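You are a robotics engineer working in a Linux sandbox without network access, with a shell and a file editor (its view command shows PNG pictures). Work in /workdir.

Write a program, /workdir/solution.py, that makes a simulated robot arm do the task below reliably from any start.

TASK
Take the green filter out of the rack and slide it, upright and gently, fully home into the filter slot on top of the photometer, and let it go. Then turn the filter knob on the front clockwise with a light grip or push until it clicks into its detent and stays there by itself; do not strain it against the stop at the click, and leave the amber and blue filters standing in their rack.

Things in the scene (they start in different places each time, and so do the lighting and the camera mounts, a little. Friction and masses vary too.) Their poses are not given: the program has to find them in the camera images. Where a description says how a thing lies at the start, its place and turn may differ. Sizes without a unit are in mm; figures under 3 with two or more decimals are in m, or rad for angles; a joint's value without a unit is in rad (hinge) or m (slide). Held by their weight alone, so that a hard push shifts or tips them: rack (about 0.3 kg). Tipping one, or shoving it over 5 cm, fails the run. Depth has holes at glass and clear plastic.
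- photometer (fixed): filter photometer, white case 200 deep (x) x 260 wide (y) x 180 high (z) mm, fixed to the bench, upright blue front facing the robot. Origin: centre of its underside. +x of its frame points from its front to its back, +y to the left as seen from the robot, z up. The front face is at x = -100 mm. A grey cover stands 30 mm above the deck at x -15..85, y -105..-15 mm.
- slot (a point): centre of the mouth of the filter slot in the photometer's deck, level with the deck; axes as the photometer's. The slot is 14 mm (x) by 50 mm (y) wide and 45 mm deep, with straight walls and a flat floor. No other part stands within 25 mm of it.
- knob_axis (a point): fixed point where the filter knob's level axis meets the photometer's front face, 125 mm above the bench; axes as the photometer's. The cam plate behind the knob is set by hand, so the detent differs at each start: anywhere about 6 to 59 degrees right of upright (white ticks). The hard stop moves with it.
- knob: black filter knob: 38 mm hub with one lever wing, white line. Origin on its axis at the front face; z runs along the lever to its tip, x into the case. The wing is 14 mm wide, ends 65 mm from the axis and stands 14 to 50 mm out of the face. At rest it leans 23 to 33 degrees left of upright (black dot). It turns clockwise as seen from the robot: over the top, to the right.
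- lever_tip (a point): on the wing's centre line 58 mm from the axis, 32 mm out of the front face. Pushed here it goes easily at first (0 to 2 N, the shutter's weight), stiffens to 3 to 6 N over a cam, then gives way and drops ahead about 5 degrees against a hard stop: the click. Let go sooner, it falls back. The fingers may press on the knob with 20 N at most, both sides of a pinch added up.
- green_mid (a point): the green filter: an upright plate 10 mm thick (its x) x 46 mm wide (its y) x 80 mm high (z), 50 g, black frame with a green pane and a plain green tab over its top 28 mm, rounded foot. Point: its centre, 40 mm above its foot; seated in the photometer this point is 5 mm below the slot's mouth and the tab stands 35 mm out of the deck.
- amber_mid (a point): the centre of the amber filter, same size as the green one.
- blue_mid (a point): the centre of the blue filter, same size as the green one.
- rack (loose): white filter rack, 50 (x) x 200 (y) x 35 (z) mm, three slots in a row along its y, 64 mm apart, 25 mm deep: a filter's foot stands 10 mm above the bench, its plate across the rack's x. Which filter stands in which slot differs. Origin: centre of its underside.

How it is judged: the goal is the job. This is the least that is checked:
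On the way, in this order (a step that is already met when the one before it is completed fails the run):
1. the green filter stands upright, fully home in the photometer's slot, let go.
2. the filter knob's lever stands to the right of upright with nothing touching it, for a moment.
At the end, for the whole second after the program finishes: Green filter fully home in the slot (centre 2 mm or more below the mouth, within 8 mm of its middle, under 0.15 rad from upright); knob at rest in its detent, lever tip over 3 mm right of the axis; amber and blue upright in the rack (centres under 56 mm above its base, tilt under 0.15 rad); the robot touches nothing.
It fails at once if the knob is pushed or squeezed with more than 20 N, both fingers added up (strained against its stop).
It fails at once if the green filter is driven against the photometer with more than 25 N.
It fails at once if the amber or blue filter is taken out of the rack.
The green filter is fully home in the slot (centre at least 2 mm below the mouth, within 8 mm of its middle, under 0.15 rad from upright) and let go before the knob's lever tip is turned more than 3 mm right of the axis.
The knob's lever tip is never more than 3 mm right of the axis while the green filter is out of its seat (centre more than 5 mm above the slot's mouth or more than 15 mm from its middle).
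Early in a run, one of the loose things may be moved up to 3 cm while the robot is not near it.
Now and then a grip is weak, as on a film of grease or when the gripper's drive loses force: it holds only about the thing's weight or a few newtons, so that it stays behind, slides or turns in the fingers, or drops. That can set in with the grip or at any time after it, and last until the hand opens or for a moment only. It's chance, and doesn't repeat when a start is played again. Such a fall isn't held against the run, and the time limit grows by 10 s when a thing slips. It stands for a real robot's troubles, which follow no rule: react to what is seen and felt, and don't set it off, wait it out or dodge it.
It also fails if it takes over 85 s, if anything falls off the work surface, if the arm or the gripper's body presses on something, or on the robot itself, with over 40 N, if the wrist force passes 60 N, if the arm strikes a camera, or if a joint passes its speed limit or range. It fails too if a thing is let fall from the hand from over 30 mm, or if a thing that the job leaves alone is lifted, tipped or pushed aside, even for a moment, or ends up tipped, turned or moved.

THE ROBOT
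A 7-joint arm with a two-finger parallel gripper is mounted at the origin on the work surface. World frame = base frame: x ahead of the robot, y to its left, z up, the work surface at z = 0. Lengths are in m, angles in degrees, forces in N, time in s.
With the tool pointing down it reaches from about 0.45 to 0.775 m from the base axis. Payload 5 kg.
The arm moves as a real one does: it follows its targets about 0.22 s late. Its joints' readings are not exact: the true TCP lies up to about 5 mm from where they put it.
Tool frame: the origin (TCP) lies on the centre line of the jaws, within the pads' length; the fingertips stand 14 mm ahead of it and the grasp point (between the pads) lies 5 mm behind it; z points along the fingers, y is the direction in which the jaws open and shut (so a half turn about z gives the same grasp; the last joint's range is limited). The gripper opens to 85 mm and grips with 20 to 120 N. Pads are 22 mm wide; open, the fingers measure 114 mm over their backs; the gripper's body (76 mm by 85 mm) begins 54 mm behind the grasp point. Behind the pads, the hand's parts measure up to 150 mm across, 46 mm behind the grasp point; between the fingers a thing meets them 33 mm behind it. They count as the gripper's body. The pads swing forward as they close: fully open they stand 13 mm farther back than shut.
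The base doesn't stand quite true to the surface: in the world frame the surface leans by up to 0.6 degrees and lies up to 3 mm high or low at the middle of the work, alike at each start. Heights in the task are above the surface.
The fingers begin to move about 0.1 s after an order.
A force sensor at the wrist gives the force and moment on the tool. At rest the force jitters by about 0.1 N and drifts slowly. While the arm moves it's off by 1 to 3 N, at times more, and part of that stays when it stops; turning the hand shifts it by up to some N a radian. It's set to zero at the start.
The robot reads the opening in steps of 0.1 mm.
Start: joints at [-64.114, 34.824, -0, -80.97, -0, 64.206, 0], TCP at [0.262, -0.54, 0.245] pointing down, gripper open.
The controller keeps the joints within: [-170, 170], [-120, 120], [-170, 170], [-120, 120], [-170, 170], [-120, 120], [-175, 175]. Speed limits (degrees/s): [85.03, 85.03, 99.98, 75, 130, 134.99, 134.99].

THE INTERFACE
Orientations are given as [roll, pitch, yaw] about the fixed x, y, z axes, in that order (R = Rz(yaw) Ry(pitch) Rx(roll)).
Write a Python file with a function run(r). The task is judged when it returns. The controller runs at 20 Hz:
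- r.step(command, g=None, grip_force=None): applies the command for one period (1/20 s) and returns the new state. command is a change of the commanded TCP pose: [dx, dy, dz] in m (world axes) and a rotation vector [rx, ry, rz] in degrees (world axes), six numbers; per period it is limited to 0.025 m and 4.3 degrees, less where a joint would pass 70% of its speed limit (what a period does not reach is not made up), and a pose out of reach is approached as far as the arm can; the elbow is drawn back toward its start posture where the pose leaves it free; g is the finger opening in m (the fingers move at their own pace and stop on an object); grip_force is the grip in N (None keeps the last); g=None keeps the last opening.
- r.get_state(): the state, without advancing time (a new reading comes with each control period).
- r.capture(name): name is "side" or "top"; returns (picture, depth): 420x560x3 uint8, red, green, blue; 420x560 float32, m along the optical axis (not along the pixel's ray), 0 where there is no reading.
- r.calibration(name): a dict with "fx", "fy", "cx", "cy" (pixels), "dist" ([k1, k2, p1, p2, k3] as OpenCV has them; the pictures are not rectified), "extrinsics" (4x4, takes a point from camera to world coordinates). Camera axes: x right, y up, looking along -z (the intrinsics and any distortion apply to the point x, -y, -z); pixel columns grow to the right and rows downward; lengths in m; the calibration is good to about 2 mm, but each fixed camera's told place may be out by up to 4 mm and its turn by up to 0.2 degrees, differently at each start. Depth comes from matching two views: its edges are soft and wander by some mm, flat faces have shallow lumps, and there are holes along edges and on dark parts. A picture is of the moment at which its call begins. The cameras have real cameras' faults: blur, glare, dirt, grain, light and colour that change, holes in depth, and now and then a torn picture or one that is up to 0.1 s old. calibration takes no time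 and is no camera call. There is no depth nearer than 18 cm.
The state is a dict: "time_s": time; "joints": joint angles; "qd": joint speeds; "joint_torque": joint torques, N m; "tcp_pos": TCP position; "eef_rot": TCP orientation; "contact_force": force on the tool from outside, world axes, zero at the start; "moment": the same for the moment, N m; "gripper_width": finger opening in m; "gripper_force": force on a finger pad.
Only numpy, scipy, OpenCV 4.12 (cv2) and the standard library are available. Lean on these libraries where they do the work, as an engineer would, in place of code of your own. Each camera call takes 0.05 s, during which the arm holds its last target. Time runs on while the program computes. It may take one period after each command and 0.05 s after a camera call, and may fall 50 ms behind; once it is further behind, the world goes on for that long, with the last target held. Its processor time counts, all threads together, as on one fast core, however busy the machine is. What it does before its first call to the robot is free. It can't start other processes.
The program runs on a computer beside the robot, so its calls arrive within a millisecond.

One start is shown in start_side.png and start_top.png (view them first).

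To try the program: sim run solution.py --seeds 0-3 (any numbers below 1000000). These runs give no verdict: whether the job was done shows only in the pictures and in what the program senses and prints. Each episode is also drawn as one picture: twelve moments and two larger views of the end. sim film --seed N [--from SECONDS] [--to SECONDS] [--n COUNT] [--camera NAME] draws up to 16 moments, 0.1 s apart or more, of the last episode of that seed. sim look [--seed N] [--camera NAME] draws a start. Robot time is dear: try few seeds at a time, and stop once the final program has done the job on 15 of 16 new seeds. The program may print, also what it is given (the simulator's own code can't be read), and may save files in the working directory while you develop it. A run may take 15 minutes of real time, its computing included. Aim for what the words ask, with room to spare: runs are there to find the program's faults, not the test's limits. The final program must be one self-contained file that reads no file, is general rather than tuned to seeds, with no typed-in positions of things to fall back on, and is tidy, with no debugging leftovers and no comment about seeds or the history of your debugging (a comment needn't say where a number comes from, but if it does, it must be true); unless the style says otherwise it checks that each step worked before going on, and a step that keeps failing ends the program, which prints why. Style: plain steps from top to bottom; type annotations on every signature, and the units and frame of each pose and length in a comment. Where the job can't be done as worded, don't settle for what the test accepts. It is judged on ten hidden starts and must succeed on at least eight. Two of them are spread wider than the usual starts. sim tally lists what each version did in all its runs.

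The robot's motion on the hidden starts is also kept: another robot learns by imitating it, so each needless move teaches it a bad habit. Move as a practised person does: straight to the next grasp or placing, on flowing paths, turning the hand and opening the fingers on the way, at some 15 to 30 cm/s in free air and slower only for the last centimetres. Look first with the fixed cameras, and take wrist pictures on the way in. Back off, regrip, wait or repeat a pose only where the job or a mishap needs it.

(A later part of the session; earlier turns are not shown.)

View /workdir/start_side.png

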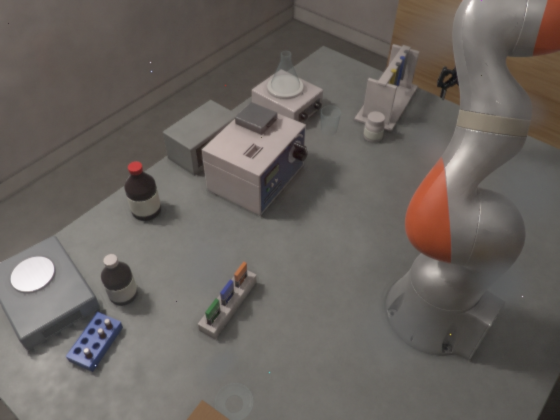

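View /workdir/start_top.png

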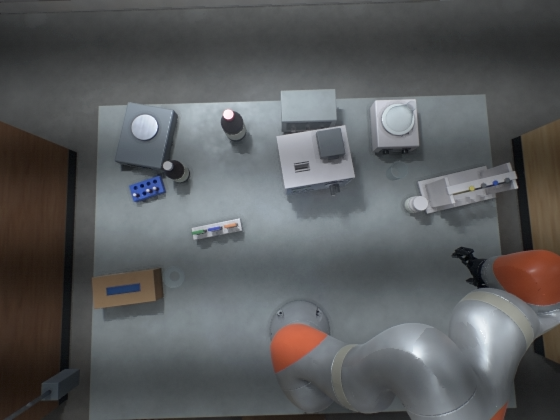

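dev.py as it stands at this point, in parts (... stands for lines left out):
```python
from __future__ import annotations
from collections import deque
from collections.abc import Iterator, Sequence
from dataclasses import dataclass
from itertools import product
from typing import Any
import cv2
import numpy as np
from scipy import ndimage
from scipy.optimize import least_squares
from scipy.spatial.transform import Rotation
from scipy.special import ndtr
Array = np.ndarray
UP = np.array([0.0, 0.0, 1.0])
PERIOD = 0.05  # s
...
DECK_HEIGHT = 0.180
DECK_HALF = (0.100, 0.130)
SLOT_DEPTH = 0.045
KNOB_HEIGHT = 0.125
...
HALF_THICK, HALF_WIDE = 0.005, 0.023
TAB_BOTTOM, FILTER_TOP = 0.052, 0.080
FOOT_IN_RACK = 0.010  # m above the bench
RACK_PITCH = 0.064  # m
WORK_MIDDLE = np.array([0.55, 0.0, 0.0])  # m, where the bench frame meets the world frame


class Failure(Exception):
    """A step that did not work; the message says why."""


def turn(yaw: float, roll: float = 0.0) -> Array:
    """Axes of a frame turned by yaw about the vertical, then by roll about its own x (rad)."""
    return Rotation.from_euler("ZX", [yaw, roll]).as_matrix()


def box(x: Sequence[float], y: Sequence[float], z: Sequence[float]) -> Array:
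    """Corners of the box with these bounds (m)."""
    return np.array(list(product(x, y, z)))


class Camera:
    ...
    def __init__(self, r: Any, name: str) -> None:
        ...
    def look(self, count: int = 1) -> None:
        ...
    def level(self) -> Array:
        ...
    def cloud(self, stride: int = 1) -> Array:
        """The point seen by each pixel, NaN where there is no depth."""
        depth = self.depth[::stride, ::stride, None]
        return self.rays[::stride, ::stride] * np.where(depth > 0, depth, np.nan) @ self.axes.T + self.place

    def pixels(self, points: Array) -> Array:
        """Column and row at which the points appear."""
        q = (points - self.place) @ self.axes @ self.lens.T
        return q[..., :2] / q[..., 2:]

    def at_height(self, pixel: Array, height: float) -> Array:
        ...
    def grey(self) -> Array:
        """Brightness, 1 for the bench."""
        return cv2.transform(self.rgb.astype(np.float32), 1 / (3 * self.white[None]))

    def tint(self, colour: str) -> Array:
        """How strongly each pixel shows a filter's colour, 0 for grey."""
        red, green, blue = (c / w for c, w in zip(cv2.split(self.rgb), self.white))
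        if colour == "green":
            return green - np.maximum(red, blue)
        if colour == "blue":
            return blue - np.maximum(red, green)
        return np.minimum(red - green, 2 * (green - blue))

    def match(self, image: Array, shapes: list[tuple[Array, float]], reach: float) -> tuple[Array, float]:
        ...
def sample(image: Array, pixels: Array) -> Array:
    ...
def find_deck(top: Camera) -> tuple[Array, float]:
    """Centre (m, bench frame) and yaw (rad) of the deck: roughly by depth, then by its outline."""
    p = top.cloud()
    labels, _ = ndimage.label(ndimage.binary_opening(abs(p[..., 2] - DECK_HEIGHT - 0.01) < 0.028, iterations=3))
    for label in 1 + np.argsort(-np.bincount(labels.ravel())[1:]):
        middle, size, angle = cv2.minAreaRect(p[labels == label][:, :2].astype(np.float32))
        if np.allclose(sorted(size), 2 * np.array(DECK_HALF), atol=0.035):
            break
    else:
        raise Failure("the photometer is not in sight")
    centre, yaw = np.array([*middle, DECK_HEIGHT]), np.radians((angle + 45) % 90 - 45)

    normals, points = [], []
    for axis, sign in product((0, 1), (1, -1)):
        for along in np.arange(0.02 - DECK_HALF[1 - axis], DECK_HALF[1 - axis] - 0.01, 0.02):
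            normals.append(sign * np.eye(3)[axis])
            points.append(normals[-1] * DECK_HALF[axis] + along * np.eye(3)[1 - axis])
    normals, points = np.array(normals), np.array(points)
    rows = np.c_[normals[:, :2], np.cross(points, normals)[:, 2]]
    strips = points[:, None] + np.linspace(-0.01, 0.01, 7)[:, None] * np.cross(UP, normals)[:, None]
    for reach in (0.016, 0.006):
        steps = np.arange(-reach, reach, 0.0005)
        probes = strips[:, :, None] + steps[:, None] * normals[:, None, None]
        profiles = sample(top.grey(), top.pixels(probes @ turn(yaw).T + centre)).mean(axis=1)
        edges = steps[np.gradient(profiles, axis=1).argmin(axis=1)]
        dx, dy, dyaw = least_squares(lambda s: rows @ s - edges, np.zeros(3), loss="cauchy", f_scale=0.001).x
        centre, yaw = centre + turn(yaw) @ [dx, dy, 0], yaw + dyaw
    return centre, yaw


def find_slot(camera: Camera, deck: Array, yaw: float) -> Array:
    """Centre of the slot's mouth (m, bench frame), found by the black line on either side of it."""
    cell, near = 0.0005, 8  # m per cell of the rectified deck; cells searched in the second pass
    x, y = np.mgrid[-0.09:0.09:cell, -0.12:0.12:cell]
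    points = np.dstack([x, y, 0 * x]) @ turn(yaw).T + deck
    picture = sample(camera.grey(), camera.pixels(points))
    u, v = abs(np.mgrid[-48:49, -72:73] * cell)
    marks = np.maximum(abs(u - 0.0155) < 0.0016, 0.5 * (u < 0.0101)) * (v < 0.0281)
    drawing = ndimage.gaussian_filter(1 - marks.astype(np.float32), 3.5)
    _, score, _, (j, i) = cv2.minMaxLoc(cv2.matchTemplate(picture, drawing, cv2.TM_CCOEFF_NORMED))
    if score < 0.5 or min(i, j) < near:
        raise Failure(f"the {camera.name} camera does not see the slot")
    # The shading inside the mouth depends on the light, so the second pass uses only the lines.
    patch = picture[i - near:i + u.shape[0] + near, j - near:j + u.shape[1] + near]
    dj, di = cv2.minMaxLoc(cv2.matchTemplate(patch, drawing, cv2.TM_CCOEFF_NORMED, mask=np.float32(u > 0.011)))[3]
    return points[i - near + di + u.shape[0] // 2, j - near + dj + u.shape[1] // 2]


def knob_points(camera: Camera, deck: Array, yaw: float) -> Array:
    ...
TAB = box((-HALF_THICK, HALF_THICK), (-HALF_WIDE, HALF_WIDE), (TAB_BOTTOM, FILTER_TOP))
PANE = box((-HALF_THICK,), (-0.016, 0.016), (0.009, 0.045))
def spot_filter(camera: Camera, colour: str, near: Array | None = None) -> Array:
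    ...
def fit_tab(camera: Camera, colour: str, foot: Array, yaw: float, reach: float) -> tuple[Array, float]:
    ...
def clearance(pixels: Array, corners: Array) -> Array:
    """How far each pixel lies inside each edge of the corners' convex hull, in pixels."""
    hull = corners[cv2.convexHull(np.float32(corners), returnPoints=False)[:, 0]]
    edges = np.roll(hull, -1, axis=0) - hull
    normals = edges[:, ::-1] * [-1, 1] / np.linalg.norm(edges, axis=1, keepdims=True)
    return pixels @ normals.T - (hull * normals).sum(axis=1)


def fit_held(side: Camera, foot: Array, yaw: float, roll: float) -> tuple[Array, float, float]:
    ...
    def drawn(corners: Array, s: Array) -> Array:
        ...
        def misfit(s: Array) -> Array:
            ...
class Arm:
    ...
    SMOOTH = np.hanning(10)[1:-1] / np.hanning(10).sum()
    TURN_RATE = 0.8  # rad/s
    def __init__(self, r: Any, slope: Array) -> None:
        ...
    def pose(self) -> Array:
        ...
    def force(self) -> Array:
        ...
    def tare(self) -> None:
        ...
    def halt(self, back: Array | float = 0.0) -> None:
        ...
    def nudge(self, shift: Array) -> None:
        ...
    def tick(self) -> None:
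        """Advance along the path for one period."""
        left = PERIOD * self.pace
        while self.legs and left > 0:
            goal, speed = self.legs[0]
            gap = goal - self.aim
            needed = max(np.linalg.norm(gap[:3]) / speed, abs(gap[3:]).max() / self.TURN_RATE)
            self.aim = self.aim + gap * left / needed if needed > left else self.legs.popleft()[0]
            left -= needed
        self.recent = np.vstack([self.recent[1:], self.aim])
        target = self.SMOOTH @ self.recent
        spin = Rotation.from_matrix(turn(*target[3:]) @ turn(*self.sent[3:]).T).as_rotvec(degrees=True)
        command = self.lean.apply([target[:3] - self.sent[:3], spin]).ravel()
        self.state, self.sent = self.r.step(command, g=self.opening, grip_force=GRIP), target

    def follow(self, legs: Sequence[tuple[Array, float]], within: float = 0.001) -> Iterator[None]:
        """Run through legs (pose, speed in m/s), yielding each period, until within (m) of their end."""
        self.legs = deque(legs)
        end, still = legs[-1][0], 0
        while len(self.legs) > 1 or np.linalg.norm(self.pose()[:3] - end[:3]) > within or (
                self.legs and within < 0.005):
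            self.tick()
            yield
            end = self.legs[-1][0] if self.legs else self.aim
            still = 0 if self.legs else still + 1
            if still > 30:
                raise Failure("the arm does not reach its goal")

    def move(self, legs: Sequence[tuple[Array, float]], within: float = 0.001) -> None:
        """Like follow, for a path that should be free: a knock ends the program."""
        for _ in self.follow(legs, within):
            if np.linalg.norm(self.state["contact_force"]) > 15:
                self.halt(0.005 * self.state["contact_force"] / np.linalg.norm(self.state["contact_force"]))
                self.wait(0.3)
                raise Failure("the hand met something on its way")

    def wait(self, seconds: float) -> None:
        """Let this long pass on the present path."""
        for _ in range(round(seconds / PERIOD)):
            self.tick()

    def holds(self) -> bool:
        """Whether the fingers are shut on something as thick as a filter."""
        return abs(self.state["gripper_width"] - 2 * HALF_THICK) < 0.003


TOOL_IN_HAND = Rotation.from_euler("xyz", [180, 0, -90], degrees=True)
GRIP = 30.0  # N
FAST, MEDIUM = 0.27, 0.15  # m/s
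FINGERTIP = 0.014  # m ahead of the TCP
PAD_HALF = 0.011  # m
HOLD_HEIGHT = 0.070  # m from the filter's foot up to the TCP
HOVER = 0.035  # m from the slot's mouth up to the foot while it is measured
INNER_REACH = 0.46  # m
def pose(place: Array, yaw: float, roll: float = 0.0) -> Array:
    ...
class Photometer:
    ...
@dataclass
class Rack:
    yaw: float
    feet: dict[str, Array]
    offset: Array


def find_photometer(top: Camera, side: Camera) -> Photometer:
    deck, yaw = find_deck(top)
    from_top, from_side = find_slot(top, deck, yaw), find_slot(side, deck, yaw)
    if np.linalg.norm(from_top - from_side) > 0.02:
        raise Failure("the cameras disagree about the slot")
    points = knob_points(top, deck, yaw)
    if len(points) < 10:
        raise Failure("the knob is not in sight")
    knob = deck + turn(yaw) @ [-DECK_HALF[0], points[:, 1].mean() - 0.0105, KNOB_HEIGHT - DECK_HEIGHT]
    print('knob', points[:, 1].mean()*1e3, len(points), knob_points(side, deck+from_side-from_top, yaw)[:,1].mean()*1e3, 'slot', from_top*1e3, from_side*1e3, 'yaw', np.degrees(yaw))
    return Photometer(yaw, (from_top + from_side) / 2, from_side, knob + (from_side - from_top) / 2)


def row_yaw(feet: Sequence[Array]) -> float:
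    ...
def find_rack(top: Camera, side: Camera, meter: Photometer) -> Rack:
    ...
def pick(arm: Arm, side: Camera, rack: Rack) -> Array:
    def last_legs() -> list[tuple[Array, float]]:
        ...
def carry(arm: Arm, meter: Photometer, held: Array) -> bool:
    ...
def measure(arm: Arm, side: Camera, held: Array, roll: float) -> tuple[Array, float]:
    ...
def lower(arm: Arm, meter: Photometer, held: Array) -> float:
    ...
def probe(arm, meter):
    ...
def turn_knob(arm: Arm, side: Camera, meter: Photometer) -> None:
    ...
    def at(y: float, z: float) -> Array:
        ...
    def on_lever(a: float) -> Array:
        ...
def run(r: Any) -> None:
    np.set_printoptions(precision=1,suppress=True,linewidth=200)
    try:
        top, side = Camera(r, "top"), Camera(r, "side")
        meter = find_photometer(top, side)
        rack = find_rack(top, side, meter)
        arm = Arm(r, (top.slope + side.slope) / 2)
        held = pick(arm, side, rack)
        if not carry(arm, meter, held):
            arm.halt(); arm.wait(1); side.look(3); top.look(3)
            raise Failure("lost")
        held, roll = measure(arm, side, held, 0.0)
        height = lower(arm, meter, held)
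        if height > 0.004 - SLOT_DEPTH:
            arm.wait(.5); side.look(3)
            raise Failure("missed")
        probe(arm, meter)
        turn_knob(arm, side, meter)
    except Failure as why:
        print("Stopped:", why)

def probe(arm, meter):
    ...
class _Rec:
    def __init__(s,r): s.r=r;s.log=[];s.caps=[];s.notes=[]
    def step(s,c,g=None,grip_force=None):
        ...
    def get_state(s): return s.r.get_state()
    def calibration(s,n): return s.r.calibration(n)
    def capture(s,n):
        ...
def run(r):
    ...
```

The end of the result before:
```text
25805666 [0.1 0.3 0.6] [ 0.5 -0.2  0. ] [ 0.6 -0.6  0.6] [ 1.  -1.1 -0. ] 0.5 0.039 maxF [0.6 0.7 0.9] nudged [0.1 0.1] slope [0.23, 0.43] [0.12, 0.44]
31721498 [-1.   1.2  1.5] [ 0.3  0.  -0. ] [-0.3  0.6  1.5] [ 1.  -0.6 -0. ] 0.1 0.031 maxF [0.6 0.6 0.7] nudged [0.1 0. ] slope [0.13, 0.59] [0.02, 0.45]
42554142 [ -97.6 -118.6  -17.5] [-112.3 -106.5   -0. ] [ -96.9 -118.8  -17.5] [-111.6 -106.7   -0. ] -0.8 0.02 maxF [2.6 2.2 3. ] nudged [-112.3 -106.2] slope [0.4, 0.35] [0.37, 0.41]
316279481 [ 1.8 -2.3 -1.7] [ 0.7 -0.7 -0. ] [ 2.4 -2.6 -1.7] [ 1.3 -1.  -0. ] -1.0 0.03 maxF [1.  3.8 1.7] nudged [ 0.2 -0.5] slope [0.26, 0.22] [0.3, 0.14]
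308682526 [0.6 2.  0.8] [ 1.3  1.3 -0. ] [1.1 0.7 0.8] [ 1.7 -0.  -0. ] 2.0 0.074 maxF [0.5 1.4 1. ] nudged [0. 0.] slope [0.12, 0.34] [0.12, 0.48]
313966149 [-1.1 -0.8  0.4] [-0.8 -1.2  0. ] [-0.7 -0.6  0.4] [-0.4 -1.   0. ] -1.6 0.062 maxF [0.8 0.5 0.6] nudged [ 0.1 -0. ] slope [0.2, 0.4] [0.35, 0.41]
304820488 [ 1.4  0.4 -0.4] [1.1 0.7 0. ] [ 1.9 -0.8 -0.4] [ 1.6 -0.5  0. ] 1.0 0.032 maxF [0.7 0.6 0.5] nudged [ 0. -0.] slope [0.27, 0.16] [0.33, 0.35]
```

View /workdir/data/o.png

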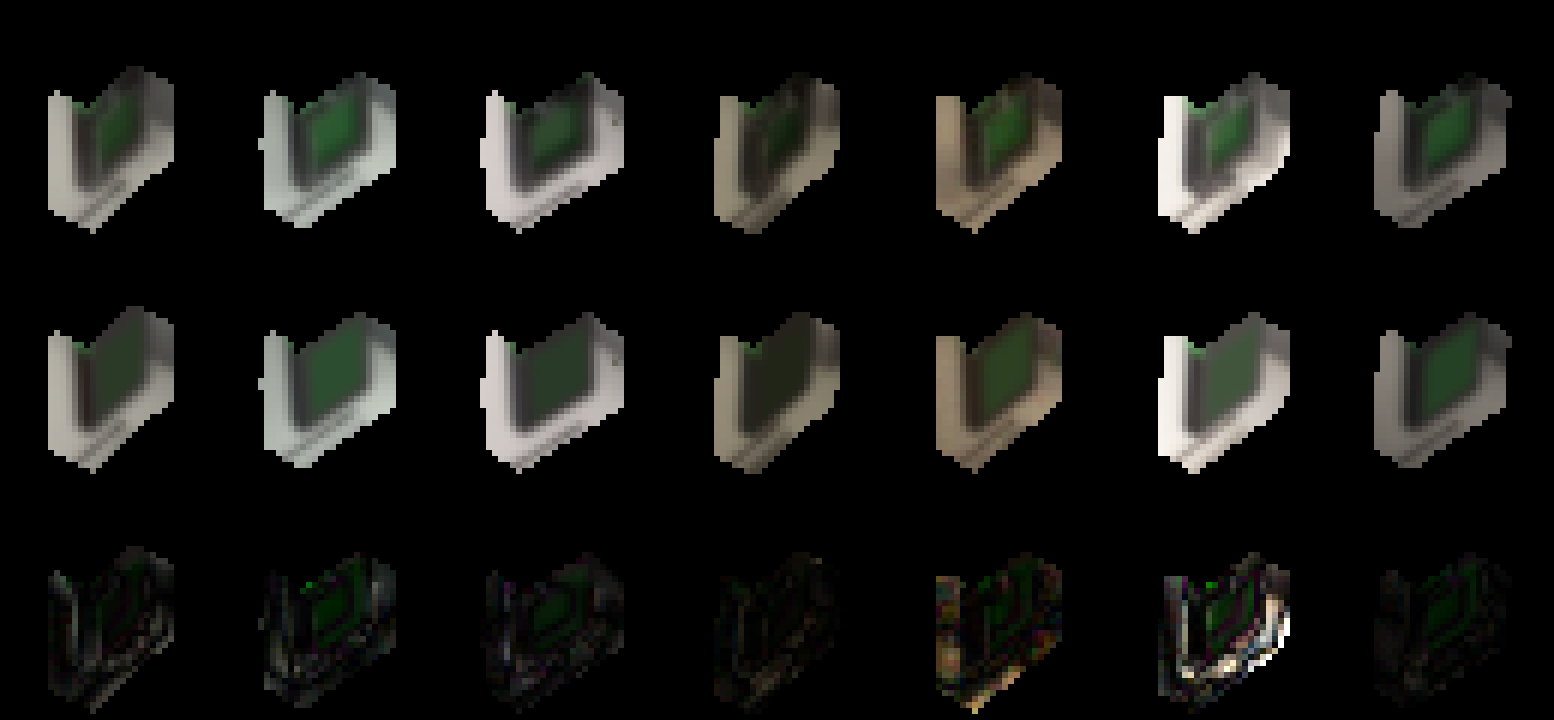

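```bash
cd /workdir; cat > hook2.py <<'E'

_lower=lower
def lower(arm, meter, held):
    R=turn(meter.yaw);hover=pose(meter.slot_seen-R@held+.02*UP,meter.yaw)
    for off in [(3,0),(-3,0),(4.5,0),(-4.5,0),(6.5,0),(-6.5,0),(0,3),(0,-3),(0,4.5),(0,-4.5),(0,7)]:
        print(off,end=' ');h=_lower(arm,meter,held-np.r_[off,0]*1e-3)
        print('   now',(arm.pose()-hover)[:2]@R[:2,:2]*1e3)
        arm.wait(.15);arm.move([(np.r_[arm.aim[:2],hover[2:]],.1)],within=.003);arm.tare()
    raise Failure('done')
E
cat vision.py main.py hook2.py rec.py > dev.py; sim run dev.py --seeds 1-1
```

```text
seed 1: ran (46.13 s, 0.68 s of it while the program computed)
  peaks (forces smoothed over 0.04 s; joint_speed as a share of its limit): {'wrist_N': 11.65, 'joint_speed': 0.41}
  printed:
    knob -47.08555229351374 63 -43.932984812156185 slot [657.2 -59.9 180. ] [657.1 -66.9 180. ] yaw -5.501606879164629
    rack [480.4 223.4  10. ] -8.360066166730983 [0.91, 0.94, 0.94] [0.2 8.  0. ] 0.95
    relook [-0.  1.  0.] 0.93 3.925
    held [  0.5  -4.  -70.1] d [-5.5  6.9  0. ] roll -0.47821581289547527 misfit 0.03 8.725
    (3, 0) touch 1.1 [-1.1  0.2  4.8]
       now [3. 0.]
    (-3, 0) touch -43.5 [-0.   0.3  6.7]
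       now [-2.7  0. ]
    (4.5, 0) touch 1.5 [-0.5  0.5  5.3]
       now [4.5 0. ]
    (-4.5, 0) touch 1.0 [ 0.7 -0.1  3.2]
       now [-4.5  0. ]
    (6.5, 0) touch 1.5 [-0.1  1.1  5.8]
       now [6.5 0. ]
    (-6.5, 0) touch 1.4 [-0.2  1.3  7.8]
       now [-6.5  0. ]
    (0, 3) touch -43.5 [-0.6  1.1  6.5]
       now [0. 3.]
    (0, -3) touch 1.1 [-0.5  0.8  5.9]
       now [ 0. -3.]
    (0, 4.5) touch -43.5 [-0.6  0.7  6.1]
       now [-0.   3.8]
    (0, -4.5) touch 1.3 [-0.8  1.4  6.1]
       now [ 0.  -4.5]
    (0, 7) touch 1.2 [-0.3 -0.5  3.1]
       now [-0.  7.]
    Stopped: done
    T 44.83 data/r_570171261.pkl
seed 1 drawn, picture: /workdir/pics/film_18_1.png
1 run
```

```bash
cd /workdir; cat > solution.py <<'E'
"""Move the green filter from the rack into the photometer, then click the filter knob.

Lengths are in m, angles in rad, forces in N. Frames:
- bench: the world frame, leaned so that the bench top is z = 0. The default for all points.
- photometer: x from its front to its back, y to the left, z up.
- filter: origin in the middle of its foot, x through the plate, y along it, z up.
- hand: origin at the TCP, x along the jaws' travel, z up the fingers.
"""
from __future__ import annotations

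from collections import deque
from collections.abc import Iterator, Sequence
from dataclasses import dataclass
from itertools import product
from typing import Any

import cv2
import numpy as np
from scipy import ndimage
from scipy.optimize import least_squares
from scipy.spatial.transform import Rotation
from scipy.special import ndtr

Array = np.ndarray
Leg = tuple[Array, float]  # a hand pose to pass through, and the speed on the way to it in m/s

UP = np.array([0.0, 0.0, 1.0])
WORK_MIDDLE = np.array([0.55, 0.0, 0.0])  # m, the point about which the bench frame is leaned

# Photometer and rack, m; heights are above the bench.
DECK_HEIGHT = 0.180
DECK_HALF = (0.100, 0.130)
SLOT_DEPTH = 0.045
KNOB_HEIGHT = 0.125
LEVER_OUT, LEVER_HALF = 0.032, 0.007  # the wing's middle from the front face, and its half width
FOOT_IN_RACK = 0.010
RACK_PITCH = 0.064

# Filter, m in the filter frame.
HALF_THICK, HALF_WIDE, FILTER_TOP = 0.005, 0.023, 0.080
TAB = np.array(list(product((-HALF_THICK, HALF_THICK), (-HALF_WIDE, HALF_WIDE), (0.052, FILTER_TOP))))
PANE = np.array(list(product((-HALF_THICK,), (-0.016, 0.016), (0.009, 0.045))))

# Robot.
PERIOD = 0.05  # s
TOOL_IN_HAND = Rotation.from_euler("xyz", [180, 0, -90], degrees=True)
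FINGERTIP, PAD_HALF = 0.014, 0.011  # m from the TCP: down to the tips, sideways to a pad's edge
INNER_REACH = 0.46  # m from the base axis
FAST, MEDIUM = 0.27, 0.15  # m/s
GRIP = 30.0  # N
HOLD_HEIGHT = 0.070  # m from the filter's foot up to the TCP
HOVER = 0.035  # m from the slot's mouth up to the foot while the held filter is looked at
PUSH_RADIUS = 0.051  # m from the knob's axis to where the fingertips push


class Failure(Exception):
    """A step that did not work; the message says why."""


def turn(yaw: float, roll: float = 0.0) -> Array:
    """Axes of a frame turned by yaw about the vertical, then by roll about its own x (rad)."""
    return Rotation.from_euler("ZX", [yaw, roll]).as_matrix()


def box(x: Sequence[float], y: Sequence[float], z: Sequence[float]) -> Array:
    """Corners of the box with these bounds (m)."""
    return np.array(list(product(x, y, z)))


def pose(place: Array, yaw: float, roll: float = 0.0) -> Array:
    """A hand pose: the TCP (m, bench frame) and the hand's axes turn(yaw, roll) (rad)."""
    return np.array([*place, yaw, roll])


# ---------------------------------------------------------------------------- seeing


def sample(image: Array, pixels: Array) -> Array:
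    """The image's values at fractional pixels (column, row)."""
    grid = pixels.astype(np.float32).reshape(len(pixels), -1, 2)
    return cv2.remap(image, grid, None, cv2.INTER_CUBIC).reshape(pixels.shape[:-1])


def clearance(pixels: Array, corners: Array) -> Array:
    """How far each pixel lies inside each edge of the corners' convex hull, in pixels."""
    hull = corners[cv2.convexHull(np.float32(corners), returnPoints=False)[:, 0]]
    edges = np.roll(hull, -1, axis=0) - hull
    normals = edges[:, ::-1] * [-1, 1] / np.linalg.norm(edges, axis=1, keepdims=True)
    return pixels @ normals.T - (hull * normals).sum(axis=1)


class Camera:
    """A fixed camera with its first and its latest picture. Points are in m in the bench frame."""

    def __init__(self, r: Any, name: str) -> None:
        cal = r.calibration(name)
        self.r, self.name = r, name
        self.lens = np.array([[cal["fx"], 0, cal["cx"]], [0, cal["fy"], cal["cy"]], [0, 0, 1]])
        self.axes = np.array(cal["extrinsics"])[:3, :3] * [1, -1, -1]
        self.place = np.array(cal["extrinsics"])[:3, 3]
        self.look(3)
        self.first = self.rgb
        v, u = np.indices(self.depth.shape)
        self.rays = np.dstack([u, v, np.ones_like(u)]) @ np.linalg.inv(self.lens).T

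        # The bare bench gives the white balance, and its plane levels the calibration.
        points = self.cloud(3) - WORK_MIDDLE
        bare = ndimage.binary_erosion((abs(points) < [0.35, 0.6, 0.02]).all(axis=-1))
        self.white = np.median(self.rgb[::3, ::3][bare], axis=0).astype(np.float32)
        rows, heights = np.c_[points[bare][:, :2], np.ones(bare.sum())], points[bare][:, 2]
        plane = least_squares(lambda s: rows @ s - heights, np.zeros(3), loss="soft_l1", f_scale=0.003).x
        self.lean = np.array([plane[1], -plane[0], 0])  # rad, the bench's rotation in the world frame
        flatten = Rotation.from_rotvec(-self.lean).as_matrix()
        self.axes = flatten @ self.axes
        self.place = flatten @ (self.place - WORK_MIDDLE - plane[2] * UP) + WORK_MIDDLE

    def look(self, count: int = 1) -> None:
        """Take one picture, or three and keep their median."""
        shots = [self.r.capture(self.name) for _ in range(count)]
        self.rgb, self.depth = shots[0] if count == 1 else (
            np.clip(a, np.minimum(b, c), np.maximum(b, c)) for a, b, c in zip(*shots))

    def cloud(self, stride: int = 1) -> Array:
        """The point seen by each pixel, NaN where there is no depth."""
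        depth = self.depth[::stride, ::stride, None]
        return self.rays[::stride, ::stride] * np.where(depth > 0, depth, np.nan) @ self.axes.T + self.place

    def pixels(self, points: Array) -> Array:
        """Column and row at which the points appear."""
        q = (points - self.place) @ self.axes @ self.lens.T
        return q[..., :2] / q[..., 2:]

    def at_height(self, pixel: Array, height: float) -> Array:
        """The point at this height (m) that appears at the pixel."""
        ray = self.axes @ np.linalg.solve(self.lens, [*pixel, 1])
        return self.place + ray * (height - self.place[2]) / ray[2]

    def grey(self) -> Array:
        """Brightness, 1 for the bench."""
        return cv2.transform(self.rgb.astype(np.float32), 1 / (3 * self.white[None]))

    def tint(self, colour: str) -> Array:
        """How strongly each pixel shows a filter's colour, 0 for grey."""
        red, green, blue = (c / w for c, w in zip(cv2.split(self.rgb), self.white))
        if colour == "green":
            return green - np.maximum(red, blue)
        if colour == "blue":
            return blue - np.maximum(red, green)
        return np.minimum(red - green, 2 * (green - blue))

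    def match(self, image: Array, shapes: list[tuple[Array, float]], reach: float) -> tuple[Array, float]:
        """Slide a drawing of convex shapes (corners, brightness) up to reach (m) over the image.

        Returns the best shift in pixels and its correlation.
        """
        zoom, margin = 4, 3
        corners = self.pixels(np.vstack([points for points, _ in shapes]))
        low = np.floor(corners.min(axis=0)) - margin
        size = (np.ceil(corners.max(axis=0)) + margin - low).astype(int)
        drawing = np.zeros(size[::-1] * zoom, np.float32)
        for points, brightness in shapes:
            hull = cv2.convexHull(np.int32((self.pixels(points) - low) * zoom * 16))
            cv2.fillConvexPoly(drawing, hull, brightness, shift=4)
        drawing = cv2.GaussianBlur(drawing, (0, 0), 0.8 * zoom)
        span = int(reach * self.lens[0, 0] / np.linalg.norm(shapes[0][0][0] - self.place))
        v, u = np.indices((size[::-1] + 2 * span) * zoom)
        patch = sample(image, np.dstack([u, v]) / zoom + low - span)
        _, score, _, best = cv2.minMaxLoc(cv2.matchTemplate(patch, drawing, cv2.TM_CCOEFF_NORMED))
        return np.array(best) / zoom - span, score


@dataclass
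class Photometer:
    """Where the photometer's parts are: m and rad in the bench frame."""

    yaw: float
    slot: Array  # the centre of the mouth, as the side camera sees it
    knob: Array  # the knob's axis on the front face, as the side camera sees it
    offset: Array  # from the side camera's reading to the mean of both cameras'


@dataclass
class Rack:
    """Where the filters in the rack are: m and rad in the bench frame."""

    yaw: float
    feet: dict[str, Array]  # by colour, as the side camera sees them
    offset: Array  # from the side camera's reading to the mean of both cameras'


def find_deck(top: Camera) -> tuple[Array, float]:
    """Centre (m) and yaw (rad) of the deck: roughly by depth, then by its bright outline."""
    cloud = top.cloud()
    level = abs(cloud[..., 2] - DECK_HEIGHT - 0.01) < 0.028
    labels, _ = ndimage.label(ndimage.binary_opening(ndimage.binary_closing(level), iterations=3) & level)
    for label in 1 + np.argsort(-np.bincount(labels.ravel())[1:]):
        middle, size, angle = cv2.minAreaRect(np.float32(cloud[labels == label][:, :2]))
        if np.allclose(sorted(size), 2 * np.array(DECK_HALF), atol=0.035):
            break
    else:
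        raise Failure("the photometer is not in sight")
    centre, yaw = np.array([*middle, DECK_HEIGHT]), np.radians((angle + 45) % 90 - 45)

    stations = [(sign * np.eye(3)[axis], DECK_HALF[axis], along * np.eye(3)[1 - axis])
                for axis, sign in product((0, 1), (1, -1))
                for along in np.arange(0.02 - DECK_HALF[1 - axis], DECK_HALF[1 - axis] - 0.01, 0.02)]
    normals = np.array([normal for normal, _, _ in stations])
    points = np.array([normal * out + along for normal, out, along in stations])  # m from the centre
    rows = np.c_[normals[:, :2], np.cross(points, normals)[:, 2]]
    strips = points[:, None] + np.linspace(-0.01, 0.01, 7)[:, None] * np.cross(UP, normals)[:, None]
    for reach in (0.016, 0.006):
        steps = np.arange(-reach, reach, 0.0005)
        probes = strips[:, :, None] + steps[:, None] * normals[:, None, None]
        profiles = sample(top.grey(), top.pixels(probes @ turn(yaw).T + centre)).mean(axis=1)
        edges = steps[np.gradient(profiles, axis=1).argmin(axis=1)]
        dx, dy, dyaw = least_squares(lambda s: rows @ s - edges, np.zeros(3), loss="cauchy", f_scale=0.001).x
        centre, yaw = centre + turn(yaw) @ [dx, dy, 0], yaw + dyaw
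    return centre, yaw


def find_slot(camera: Camera, deck: Array, yaw: float) -> Array:
    """Centre of the slot's mouth (m), found by the black line on either side of it."""
    cell, near = 0.0005, 8  # m per cell of the rectified deck; cells searched in the second pass
    x, y = np.mgrid[-0.09:0.09:cell, -0.12:0.12:cell]
    points = np.dstack([x, y, 0 * x]) @ turn(yaw).T + deck
    picture = sample(camera.grey(), camera.pixels(points))
    u, v = abs(np.mgrid[-48:49, -72:73] * cell)  # m from the mouth's centre
    marks = np.maximum(abs(u - 0.0155) < 0.0016, 0.5 * (u < 0.0101)) * (v < 0.0281)
    drawing = ndimage.gaussian_filter(1 - np.float32(marks), 3.5)
    _, score, _, (j, i) = cv2.minMaxLoc(cv2.matchTemplate(picture, drawing, cv2.TM_CCOEFF_NORMED))
    if score < 0.5 or min(i, j) < near:
        raise Failure(f"the {camera.name} camera does not see the slot")
    # The shading inside the mouth depends on the light, so the second pass uses only the lines.
    patch = picture[i - near:i + u.shape[0] + near, j - near:j + u.shape[1] + near]
    scores = cv2.matchTemplate(patch, drawing, cv2.TM_CCOEFF_NORMED, mask=np.float32(u > 0.011))
    dj, di = cv2.minMaxLoc(scores)[3]
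    return points[i - near + di + u.shape[0] // 2, j - near + dj + u.shape[1] // 2]


def find_photometer(top: Camera, side: Camera) -> Photometer:
    """Locate the slot and the knob, whose lever must be at rest."""
    deck, yaw = find_deck(top)
    from_top, from_side = find_slot(top, deck, yaw), find_slot(side, deck, yaw)
    if np.linalg.norm(from_top - from_side) > 0.025:
        raise Failure("the two cameras disagree about the slot")
    x, y, z = ((top.cloud().reshape(-1, 3) - deck) @ turn(yaw)).T  # m from the deck's centre
    on_knob = (abs(x + DECK_HALF[0] + 0.03) < 0.012) & (abs(y) < DECK_HALF[1]) & (abs(z + 0.02) < 0.04)
    if on_knob.sum() < 10:
        raise Failure("the knob is not in sight")
    axis_y = y[on_knob].mean() - 0.0105  # the resting lever draws the mean this far (m) to the left
    knob = deck + turn(yaw) @ [-DECK_HALF[0], axis_y, KNOB_HEIGHT - DECK_HEIGHT]
    return Photometer(yaw, from_side, knob + from_side - from_top, (from_top - from_side) / 2)


def spot_filter(camera: Camera, colour: str, near: Array | None = None) -> Array:
    """Rough foot position (m) of the filter of this colour, in one rack with near (m) if given."""
    highest = ndimage.maximum_filter(np.nan_to_num(camera.cloud(2)[..., 2]), 5)
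    rays = camera.rays[::2, ::2] @ camera.axes.T
    tabs = camera.place + rays * (FOOT_IN_RACK + TAB[:, 2].mean() - camera.place[2]) / rays[..., 2:]
    allowed = (highest > 0.04) & (highest < 0.115) & (tabs[..., 0] > 0.2)
    allowed &= abs(np.hypot(tabs[..., 0], tabs[..., 1]) - 0.6) < 0.22
    if near is not None:
        allowed &= np.linalg.norm(tabs[..., :2] - near[:2], axis=-1) < 2.3 * RACK_PITCH
    strength = cv2.GaussianBlur(camera.tint(colour), (0, 0), 1.8)[::2, ::2] * allowed
    column, row = cv2.minMaxLoc(strength)[3]
    return np.array([*tabs[row, column, :2], FOOT_IN_RACK])


def fit_tab(camera: Camera, colour: str, foot: Array, yaw: float, reach: float) -> tuple[Array, float]:
    """Foot (m) of an upright filter within reach (m) of the given one, and the match's quality."""
    upper_pane = np.maximum(PANE, [-1, -1, 0.028])
    tab, pane = (part @ turn(yaw).T + foot for part in (TAB, upper_pane))
    shift, score = camera.match(camera.tint(colour), [(pane, 0.3), (tab, 1.0)], reach)
    middle = tab.mean(axis=0)
    return foot + camera.at_height(camera.pixels(middle) + shift, middle[2]) - middle, score


def row_yaw(feet: Sequence[Array]) -> float:
    """Yaw (rad) of a rack whose filters stand at these feet (m)."""
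    dx, dy = cv2.fitLine(np.float32(feet)[:, :2], cv2.DIST_L2, 0, 0.01, 0.01)[:2, 0]
    return float(np.arctan(-dx / dy))


def find_rack(top: Camera, side: Camera, meter: Photometer) -> Rack:
    """Locate the three filters by the colours of their tabs."""
    def best(colour: str, guesses: list[Array], yaw: float) -> tuple[Array, float]:
        return max((fit_tab(side, colour, guess, yaw, 0.018) for guess in guesses), key=lambda fit: fit[1])

    green, _ = best("green", [spot_filter(camera, "green") for camera in (side, top)], 0.0)
    amber, _ = best("amber", [spot_filter(camera, "amber", green) for camera in (side, top)], 0.0)
    yaw = row_yaw([green, amber])
    fits = {"green": best("green", [green], yaw), "amber": best("amber", [amber], yaw),
            "blue": best("blue", [2 * green - amber, 2 * amber - green, (green + amber) / 2], yaw)}
    feet = {colour: foot for colour, (foot, score) in fits.items() if score > 0.55}
    if "green" not in feet or len(feet) < 2:
        raise Failure("the green filter is not to be seen standing in the rack")
    yaw = row_yaw(list(feet.values()))
    from_top, score = fit_tab(top, "green", feet["green"], yaw, 0.02)
    return Rack(yaw, feet, (from_top - feet["green"]) / 2 if score > 0.7 else meter.offset)


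def track_rack(side: Camera, rack: Rack) -> float:
    """Update the rack from a new picture; return how far (m) the green filter has moved."""
    for count in (1, 3):
        side.look(count)
        foot, score = fit_tab(side, "green", rack.feet["green"], rack.yaw, 0.045)
        if score > 0.6:
            break
    else:
        raise Failure("the green filter is no longer standing in the rack")
    shift = foot - rack.feet["green"]
    if np.linalg.norm(shift) < 0.003:
        return 0.0
    fits = [fit_tab(side, colour, old + shift, rack.yaw, 0.02) for colour, old in rack.feet.items()]
    in_view = [new for new, score in fits if score > 0.75]
    if len(in_view) > 1:
        rack.yaw = row_yaw(in_view)
    rack.feet = {colour: old + shift for colour, old in rack.feet.items()}
    return float(np.linalg.norm(shift))


def fit_held(side: Camera, foot: Array, yaw: float) -> tuple[Array, float]:
    """Pixel of the held filter's foot and its lean in its own plane (rad), from a rough foot (m).

    A blurred drawing of the part below the fingers is laid over the first picture of the scene
    and moved until it looks like the latest picture.
    """
    t, w = HALF_THICK, HALF_WIDE
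    body = box((-t, t), (-w, w), (0.0012, FILTER_TOP))  # the rounded foot looks this much shorter
    faces = [body, body[body[:, 1] > 0], PANE, TAB[TAB[:, 1] > 0]]
    zones = [box((-0.012, 0.012), (-0.033, 0.033), (-0.01, 0.034)), box((0, 0.012), (w, 0.03), (0, 0.056))]

    def drawn(corners: Array, state: Array) -> Array:
        return side.pixels(corners @ turn(yaw, state[2]).T + foot) + state[:2]

    def misfit(state: Array, pixels: Array) -> Array:
        seen, behind = ((p[pixels[:, 1], pixels[:, 0]] / 255.0) ** 2.2 for p in (side.rgb, side.first))
        cover = np.array([ndtr(clearance(pixels, drawn(f, state)) / state[3]).prod(axis=1) for f in faces]).T
        light = np.c_[np.ones(len(pixels)), (pixels - pixels.mean(axis=0)) / 10] * (1 - cover[:, :1])
        errors = []
        for channel in range(3):
            parts = np.c_[cover, light * behind[:, [channel]]]
            errors.append(parts @ np.linalg.lstsq(parts, seen[:, channel])[0] - seen[:, channel])
        return np.concatenate(errors) / seen.max()

    lower, pane = (part @ turn(yaw).T + foot for part in (np.minimum(body, [1, 1, 0.045]), PANE))
    dark_or_green = 4 * side.tint("green") - np.minimum(side.grey(), 1.3)
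    shift, _ = side.match(dark_or_green, [(lower, 0.6), (pane, 1.0)], 0.03)
    state = np.array([*shift, 0.0, 0.8])  # shift in pixels, lean in rad, blur in pixels
    for _ in range(3):
        grid = np.mgrid[-22:23, -32:14].reshape(2, -1).T + np.int32(side.pixels(foot) + state[:2])
        pixels = grid[np.any([clearance(grid, drawn(zone, state)).min(axis=1) > 0 for zone in zones], axis=0)]
        fit = least_squares(misfit, state, args=(pixels,), loss="soft_l1", f_scale=0.03,
                            x_scale=[1, 1, 0.1, 1], ftol=1e-3, max_nfev=12)
        moved, state = np.linalg.norm(fit.x[:2] - state[:2]), fit.x
        if moved < 1.5:
            break
    if abs(state[2]) > 0.07:
        return drawn(np.zeros(3), state), state[2]
    # So small a lean is within the fit's noise: hang the foot plumb below the best-seen part.
    middle = 0.015 * UP
    return drawn(middle, state) + side.pixels(foot) - side.pixels(foot + middle), 0.0


def is_seated(side: Camera, meter: Photometer) -> bool:
    """Whether the green tab stands out of the slot just as a seated filter's does."""
    home = meter.slot - SLOT_DEPTH * UP
    for count in (1, 3):
        side.look(count)
        foot, score = fit_tab(side, "green", home, meter.yaw, 0.03)
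        if score > 0.7 and np.linalg.norm(foot - home) < 0.007:
            return True
    return False


def lever_stays(side: Camera, meter: Photometer, angle: float) -> bool:
    side.look(3)
    return True


# ---------------------------------------------------------------------------- moving


class Arm:
    """Moves the hand along straight legs between poses, with smoothed corners, starts and stops."""

    SMOOTH = np.hanning(10)[1:-1] / np.hanning(10).sum()
    TURN_RATE = 0.8  # rad/s

    def __init__(self, r: Any, lean: Array) -> None:
        self.r, self.state = r, r.get_state()
        self.lean = Rotation.from_rotvec(lean)  # the bench's axes in the world frame
        self.opening = self.state["gripper_width"]  # m
        self.zero = np.zeros(3)  # N, the force reading when nothing is touched
        self.sent = self.pose()
        self.halt(np.zeros(3))

    def pose(self) -> Array:
        """The measured hand pose."""
        place = self.lean.inv().apply(self.state["tcp_pos"] - WORK_MIDDLE) + WORK_MIDDLE
        tool = Rotation.from_euler("xyz", self.state["eef_rot"], degrees=True)
        yaw, roll, _ = (self.lean.inv() * tool * TOOL_IN_HAND.inv()).as_euler("ZXY")
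        return pose(place, yaw, roll)

    def force(self) -> Array:
        """Force on the hand since the last tare (N, world axes)."""
        return self.state["contact_force"] - self.zero

    def tare(self) -> None:
        """Take the present force for no contact."""
        self.zero = np.array(self.state["contact_force"])

    def holds(self) -> bool:
        """Whether the fingers are shut on something as thick as a filter."""
        return abs(self.state["gripper_width"] - 2 * HALF_THICK) < 0.004

    def halt(self, back: Array) -> None:
        """Drop the path and aim at once at the measured pose, shifted by back (m)."""
        self.aim = self.pose() + pose(back, 0.0)
        self.recent = np.tile(self.aim, (len(self.SMOOTH), 1))
        self.legs: deque[Leg] = deque()
        self.pace = 1.0  # share of the legs' speeds

    def nudge(self, shift: Array) -> None:
        """Shift the whole path at once (m)."""
        delta = pose(shift, 0.0)
        self.aim, self.recent = self.aim + delta, self.recent + delta
        self.legs = deque((goal + delta, speed) for goal, speed in self.legs)

    def tick(self) -> None:
        """Advance along the path for one period."""
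        left = PERIOD * self.pace
        while self.legs and left > 0:
            goal, speed = self.legs[0]
            gap = goal - self.aim
            needed = max(np.linalg.norm(gap[:3]) / speed, abs(gap[3:]).max() / self.TURN_RATE)
            self.aim = self.aim + gap * left / needed if needed > left else self.legs.popleft()[0]
            left -= needed
        self.recent = np.vstack([self.recent[1:], self.aim])
        target = self.SMOOTH @ self.recent
        spin = Rotation.from_matrix(turn(*target[3:]) @ turn(*self.sent[3:]).T).as_rotvec(degrees=True)
        command = self.lean.apply([target[:3] - self.sent[:3], spin]).ravel()
        self.state, self.sent = self.r.step(command, g=self.opening, grip_force=GRIP), target

    def wait(self, seconds: float) -> None:
        """Let this long pass on the present path."""
        for _ in range(round(seconds / PERIOD)):
            self.tick()

    def follow(self, legs: Sequence[Leg], within: float) -> Iterator[None]:
        """Run through the legs, yielding each period, until the TCP is within (m) of their end."""
        self.legs, self.pace, overdue = deque(legs), 1.0, 0
        while self.legs or np.linalg.norm(self.pose()[:3] - self.aim[:3]) > within:
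            self.tick()
            yield
            push = np.linalg.norm(self.state["contact_force"])
            if push > 20:
                self.halt(0.005 * self.state["contact_force"] / push)
                self.wait(0.3)
                raise Failure("the hand met something on its way")
            overdue += not self.legs
            if overdue == 20:  # the controller has cut some commands short: send what is missing
                self.sent = self.pose()
            if overdue == 40:
                raise Failure("the arm does not reach its goal")

    def move(self, legs: Sequence[Leg], within: float) -> None:
        """Run through the legs until the TCP is within (m) of their end."""
        for _ in self.follow(legs, within):
            pass


@dataclass
class Hold:
    """How the filter sits in the fingers."""

    foot: Array  # m in the hand frame; includes the error between side camera and arm
    lean: float = 0.0  # rad about the hand's x

    def hand_pose(self, foot: Array, yaw: float) -> Array:
        """The hand pose that stands the filter upright with its foot there (m, side camera)."""
        return pose(foot - turn(yaw, -self.lean) @ self.foot, yaw, -self.lean)


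def grasp(arm: Arm, side: Camera, rack: Rack) -> Hold:
    """Go to the green filter, looking once more on the way in, and close on its tab."""
    def above(height: float) -> Array:
        return pose(rack.feet["green"] + rack.offset + (HOLD_HEIGHT + height) * UP, rack.yaw)

    def way_down() -> list[Leg]:
        return [(above(0.025), MEDIUM), (above(0.0), 0.08)]

    arm.opening = 0.045
    start, entry = arm.pose(), above(0.11)
    if np.linalg.norm(entry[:2] - start[:2]) > 0.06:
        # As straight as the arm's inner reach allows, and above the photometer's cover.
        way = np.linspace(start, entry, 9)[1:-1]
        way[:, :2] *= np.maximum(1, INNER_REACH / np.linalg.norm(way[:, :2], axis=1, keepdims=True))
        way[:, 2] = np.minimum(0.26, 0.22 + 0.2 * np.linalg.norm(way[:, :2] - entry[:2], axis=1))
        for _ in arm.follow([(goal, FAST) for goal in (*way, entry)] + way_down(), 0.003):
            if np.linalg.norm(arm.pose()[:3] - entry[:3]) < 0.03:
                break
    else:
        arm.move([(entry, FAST)], 0.02)
        arm.legs.extend(way_down())
    moved = track_rack(side, rack)
    arm.move([(above(0.06), FAST)] + way_down() if moved else list(arm.legs), 0.003)
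    arm.opening = 0.0
    arm.wait(0.45)
    hand = arm.pose()
    return Hold((rack.feet["green"] - hand[:3]) @ turn(hand[3]))


def carry(arm: Arm, meter: Photometer, hold: Hold) -> bool:
    """Lift the filter out of the rack and bring it over the slot; False if it leaves the fingers."""
    start, hover = arm.pose(), hold.hand_pose(meter.slot + HOVER * UP, meter.yaw)
    away = (start - hover)[:2]
    over_edge = hover + [*(away * min(1, 0.12 / np.linalg.norm(away))), 0.015, 0, 0]
    legs = [(start + pose(0.03 * UP, 0), 0.1), (start + pose(0.11 * UP, 0), FAST), (over_edge, FAST),
            (hover + pose(0.012 * UP, 0), 0.2), (hover, 0.1)]
    return arm.holds() and all(arm.holds() for _ in arm.follow(legs, 0.002))


def fetch(arm: Arm, side: Camera, rack: Rack, meter: Photometer) -> Hold:
    """Bring the green filter from the rack to hover over the slot."""
    for _ in range(4):
        hold = grasp(arm, side, rack)
        if carry(arm, meter, hold):
            return hold
        arm.halt(np.zeros(3))
        print("The filter is not in the fingers.")
        if np.linalg.norm(arm.pose()[:2] - rack.feet["green"][:2]) > 0.05:
            raise Failure("the filter fell on the way, and a lying filter cannot be picked up upright")
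    raise Failure("the filter keeps slipping out of the fingers")


def inspect_hold(arm: Arm, side: Camera, hold: Hold) -> tuple[float, float]:
    """Correct the hold by a look at the hovering filter.

    Returns the filter's lean from upright (rad), and how far (m) it may have slid down in the
    fingers: one camera cannot tell that from a shift along its line of sight.
    """
    arm.wait(PERIOD)
    arm.tare()
    side.look(3)
    arm.state = arm.r.get_state()
    hand = arm.pose()
    expected = hand[:3] + turn(*hand[3:]) @ hold.foot
    pixel, lean = fit_held(side, expected, hand[3])
    seen = side.at_height(pixel, expected[2])
    hold.foot, hold.lean = (seen - hand[:3]) @ turn(*hand[3:]), hold.lean + lean
    per_drop = (side.place - expected)[:2] / (side.place - expected)[2]
    return lean, max(0.0, (seen - expected)[:2] @ per_drop / (per_drop @ per_drop))


def lower(arm: Arm, mouth: Array, sag: float) -> float:
    """Lower the hand through the pose mouth until the foot touches; return its height (m) there.

    The hand creeps wherever the foot, up to sag (m) lower than thought, may meet rim or floor,
    and gives way to the slot's walls.
    """
    profile = [(min(0.011 + sag, HOVER), 0.06), (0.005, 0.012), (-0.004, 0.008),  # m above the mouth, m/s
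               (0.008 - SLOT_DEPTH, 0.035), (0.004 - SLOT_DEPTH, 0.009), (-0.005 - SLOT_DEPTH, 0.005)]
    for _ in arm.follow([(mouth + pose(height * UP, 0), speed) for height, speed in profile], 0.001):
        force = arm.force()
        if force[2] > 3 or np.linalg.norm(force) > 8 or not arm.holds():
            break
        if np.linalg.norm(force[:2]) > 1.5:
            arm.nudge(force * [1, 1, 0] * 2.5e-5)
    return arm.pose()[2] - mouth[2]


def insert(arm: Arm, side: Camera, meter: Photometer, hold: Hold) -> None:
    """Slide the hovering filter home, aiming by the side camera, which sees both it and the slot."""
    # Repeated misses try to either side of the slot (m along the photometer's x and y).
    for aside in [(0, 0), (0, 0), (0, 0), (0.003, 0), (-0.003, 0), (0, 0.004), (0, -0.004)]:
        lean, sag = inspect_hold(arm, side, hold)
        if lean:
            print(f"The filter has turned {np.degrees(lean):.0f} degrees in the fingers.")
        else:
            height = lower(arm, hold.hand_pose(meter.slot + turn(meter.yaw) @ [*aside, 0], meter.yaw), sag)
            if height < 0.012 - SLOT_DEPTH or not arm.holds():
                arm.halt(0.0015 * UP)
                return
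            arm.halt(0.008 * UP)
            print(f"The filter touched {height * 1000:+.0f} mm from the slot's mouth.")
            if height > -0.005:  # it stood on the deck, which tells how low its foot hangs
                hold.foot = hold.foot - height * UP @ turn(meter.yaw, -hold.lean)
        arm.move([(hold.hand_pose(meter.slot + HOVER * UP, meter.yaw), 0.1)], 0.002)
    raise Failure("the filter does not go into the slot")


def beside_knob(meter: Photometer, left: float, up: float) -> Array:
    """The hand pose with the shut fingertips' right edge this far (m) from the knob's axis."""
    local = [-LEVER_OUT, left + PAD_HALF, up + FINGERTIP]
    return pose(meter.knob + meter.offset + turn(meter.yaw) @ local, meter.yaw)


def go_to_lever(arm: Arm, meter: Photometer, rise: float) -> None:
    """Rise by this much (m), then come down left of the resting lever, shutting the fingers."""
    clear, start = arm.pose() + pose(rise * UP, 0), beside_knob(meter, 0.054, 0.038)
    for _ in arm.follow([(clear, MEDIUM), (start + pose(0.06 * UP, 0), 0.2), (start, MEDIUM)], 0.012):
        if np.linalg.norm(arm.pose()[:2] - clear[:2]) > 0.015:
            arm.opening = 0.0


def push_lever(arm: Arm, meter: Photometer) -> float:
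    """Push the lever clockwise until it gives way; return the angle reached (rad right of upright)."""
    axes, hub = turn(meter.yaw), beside_knob(meter, 0, 0)[:3]
    arc = [beside_knob(meter, LEVER_HALF * np.cos(a) - PUSH_RADIUS * np.sin(a),
                       LEVER_HALF * np.sin(a) + PUSH_RADIUS * np.cos(a)) for a in np.radians(range(0, 80, 5))]
    arm.tare()
    pushes = deque([0.0] * 3, maxlen=3)  # N, the latest readings
    peak, trough, free, angle = 0.0, np.inf, 0, 0.0
    for _ in arm.follow([(beside_knob(meter, 0.04, 0.04), 0.04)] + [(goal, 0.02) for goal in arc], 0.002):
        _, left, up = (arm.pose()[:3] - hub) @ axes
        angle = np.arctan2(-left, up) + LEVER_HALF / PUSH_RADIUS
        ahead, outward = axes @ [0, -np.cos(angle), -np.sin(angle)], axes @ [0, -np.sin(angle), np.cos(angle)]
        pushes.append(-arm.force() @ ahead)
        if angle > -0.3:
            peak = max(peak, np.median(pushes))
        if peak > 2.3:  # on the cam
            arm.pace = 0.5
        if pushes[-1] > 1:  # follow the lever's own arc rather than rub along it
            arm.nudge(outward * (arm.force() @ outward) * 4e-5)
        if peak > 2.5 and max(pushes) < peak - 1.5:  # over the cam
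            trough = min(trough, np.median(pushes))
        if np.linalg.norm(arm.force()) > 12 or pushes[-1] > trough + 3:  # the stop
            arm.halt(-0.008 * ahead)
            return angle
        free = free + 1 if peak > 2.5 and pushes[-1] < 0.35 * peak else 0
        if free == 4:  # the lever has dropped ahead
            break
    arm.halt(-0.001 * ahead)
    return angle


def click_knob(arm: Arm, side: Camera, meter: Photometer) -> None:
    """Click the lever into its detent from beside it, and lift the hand away."""
    for attempt in range(3):
        if attempt:
            print("The lever fell back.")
            go_to_lever(arm, meter, 0.0)
            arm.wait(0.2)
        angle = push_lever(arm, meter)
        arm.move([(np.r_[arm.aim[:2], KNOB_HEIGHT + 0.135, arm.aim[3:]], MEDIUM)], 0.004)
        if lever_stays(side, meter, angle):
            return
    raise Failure("the knob does not stay in its detent")


def run(r: Any) -> None:
    """Do the job, or print why it could not be done."""
    try:
        top, side = Camera(r, "top"), Camera(r, "side")
        meter = find_photometer(top, side)
        rack = find_rack(top, side, meter)
        arm = Arm(r, (top.lean + side.lean) / 2)

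        hold = fetch(arm, side, rack, meter)
        insert(arm, side, meter, hold)
        arm.opening = 0.03
        arm.wait(0.2)

        go_to_lever(arm, meter, 0.05)
        if not is_seated(side, meter):
            raise Failure("the green filter is not seated, so the knob is left alone")
        click_knob(arm, side, meter)
        print("Done: the filter is seated and the knob is in its detent.")
    except Failure as why:
        print(f"Stopped: {why}.")
E
cat > trace.py <<'E'

np.set_printoptions(precision=1,suppress=True,linewidth=200)
def _wrap(name,fmt):
    f=globals()[name]
    def g(*a,**k):
        o=f(*a,**k);print(name,fmt(o,*a));return o
    globals()[name]=g
_wrap('find_photometer',lambda o,*a:(o.slot*1e3,round(np.degrees(o.yaw),1),(o.knob-o.slot)@turn(o.yaw)*1e3))
_wrap('find_rack',lambda o,*a:(o.feet['green']*1e3,round(np.degrees(o.yaw),1),len(o.feet),o.offset*1e3))
_wrap('track_rack',lambda o,s,k:(round(o*1e3,1),round(np.degrees(k.yaw),1),s.r.get_state()['time_s']))
_wrap('inspect_hold',lambda o,a,s,h:(np.array([np.degrees(o[0]),o[1]*1e3]),h.foot*1e3,a.state['time_s']))
_wrap('lower',lambda o,a,*_:(round(o*1e3,1),a.force(),a.state['time_s']))
_wrap('push_lever',lambda o,a,*_:(round(np.degrees(o)),a.force(),a.state['time_s']))
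E
mv trace.py tracehook.py; cat solution.py tracehook.py rec.py > dev.py; sim run dev.py --seeds 7-10 | sed 's/np.float64//g;s/array//g'
```

```text
seed 7: ran (21.47 s, 0.62 s of it while the program computed)
  peaks (forces smoothed over 0.04 s; joint_speed as a share of its limit): {'wrist_N': 13.41, 'joint_speed': 0.43}
  printed:
    find_photometer (([582.3,  24.4, 180. ]), (1.0), ([ -70. , -110.7,  -55. ]))
    find_rack (([557.3, 199.4,  10. ]), (-9.2), 3, ([-2. , -0.1,  0. ]))
    track_rack (0.0, (-9.2), 4.2083)
    inspect_hold (([0. , 1.7]), ([  1.7,   2.7, -70.1]), 8.2083)
    lower ((-45.1), ([-1. ,  0.7,  9.2]), 13.0167)
    push_lever (34, ([-0.1, -0.1, -0.5]), 19.0167)
    Done: the filter is seated and the knob is in its detent.
    T 20.17 data/r_1052552780.pkl
seed 8: ran (23.29 s, 0.34 s of it while the program computed)
  peaks (forces smoothed over 0.04 s; joint_speed as a share of its limit): {'wrist_N': 10.8, 'joint_speed': 0.44}
  printed:
    find_photometer (([599.6,  -6. , 180. ]), (4.8), ([ -70.5, -111.8,  -55. ]))
    find_rack (([443.8, 282.1,  10. ]), (-8.2), 3, ([1.9, 3. , 0. ]))
    track_rack (0.0, (-8.2), 4.2917)
    inspect_hold (([0. , 6.8]), ([ -6.3,   2.1, -70. ]), 8.6917)
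    lower ((-44.8), ([-0.8,  0.4,  6.9]), 13.7417)
    push_lever (49, ([ 0.4, -0.2,  1.3]), 20.8417)
    Done: the filter is seated and the knob is in its detent.
    T 21.99 data/r_1060887268.pkl
seed 9: ran (22.78 s, 0.43 s of it while the program computed)
  peaks (forces smoothed over 0.04 s; joint_speed as a share of its limit): {'wrist_N': 11.97, 'joint_speed': 0.41}
  printed:
    find_photometer (([563.7, -15.9, 180. ]), (4.7), ([ -71. , -110.5,  -55. ]))
    find_rack (([499.6, 252. ,  10. ]), (-10.3), 3, ([ 2.5, -2. ,  0. ]))
    track_rack (0.0, (-10.3), 4.1833)
    inspect_hold (([0., 0.]), ([  0.2,   3.5, -70.1]), 8.4333)
    lower ((-44.4), ([-1.2,  0.9,  8.1]), 12.9833)
    push_lever (47, ([0.3, 0.7, 0. ]), 20.3333)
    Done: the filter is seated and the knob is in its detent.
    T 21.48 data/r_1067112696.pkl
seed 10: ran (21.23 s, 0.48 s of it while the program computed)
  peaks (forces smoothed over 0.04 s; joint_speed as a share of its limit): {'wrist_N': 12.77, 'joint_speed': 0.46}
  printed:
    find_photometer (([586.1,  19.4, 180. ]), (-6.2), ([ -71. , -115.6,  -55. ]))
    find_rack (([468.5, 139.5,  10. ]), (1.5), 3, ([ 1.6, -2.5,  0. ]))
    track_rack (0.0, (1.5), 3.7667)
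    inspect_hold (([0., 7.]), ([ -7. ,   7.1, -70. ]), 7.7667)
    lower ((-44.2), ([-0.7,  0.4,  9. ]), 12.7833)
    push_lever (32, ([-0.4, -0.6,  0.6]), 18.7833)
    Done: the filter is seated and the knob is in its detent.
    T 19.93 data/r_1059266131.pkl
seed 7 drawn, picture: /workdir/pics/film_22_7.png
seed 8 drawn, picture: /workdir/pics/film_22_8.png
seed 9 drawn, picture: /workdir/pics/film_22_9.png
seed 10 drawn, picture: /workdir/pics/film_22_10.png
4 run
```

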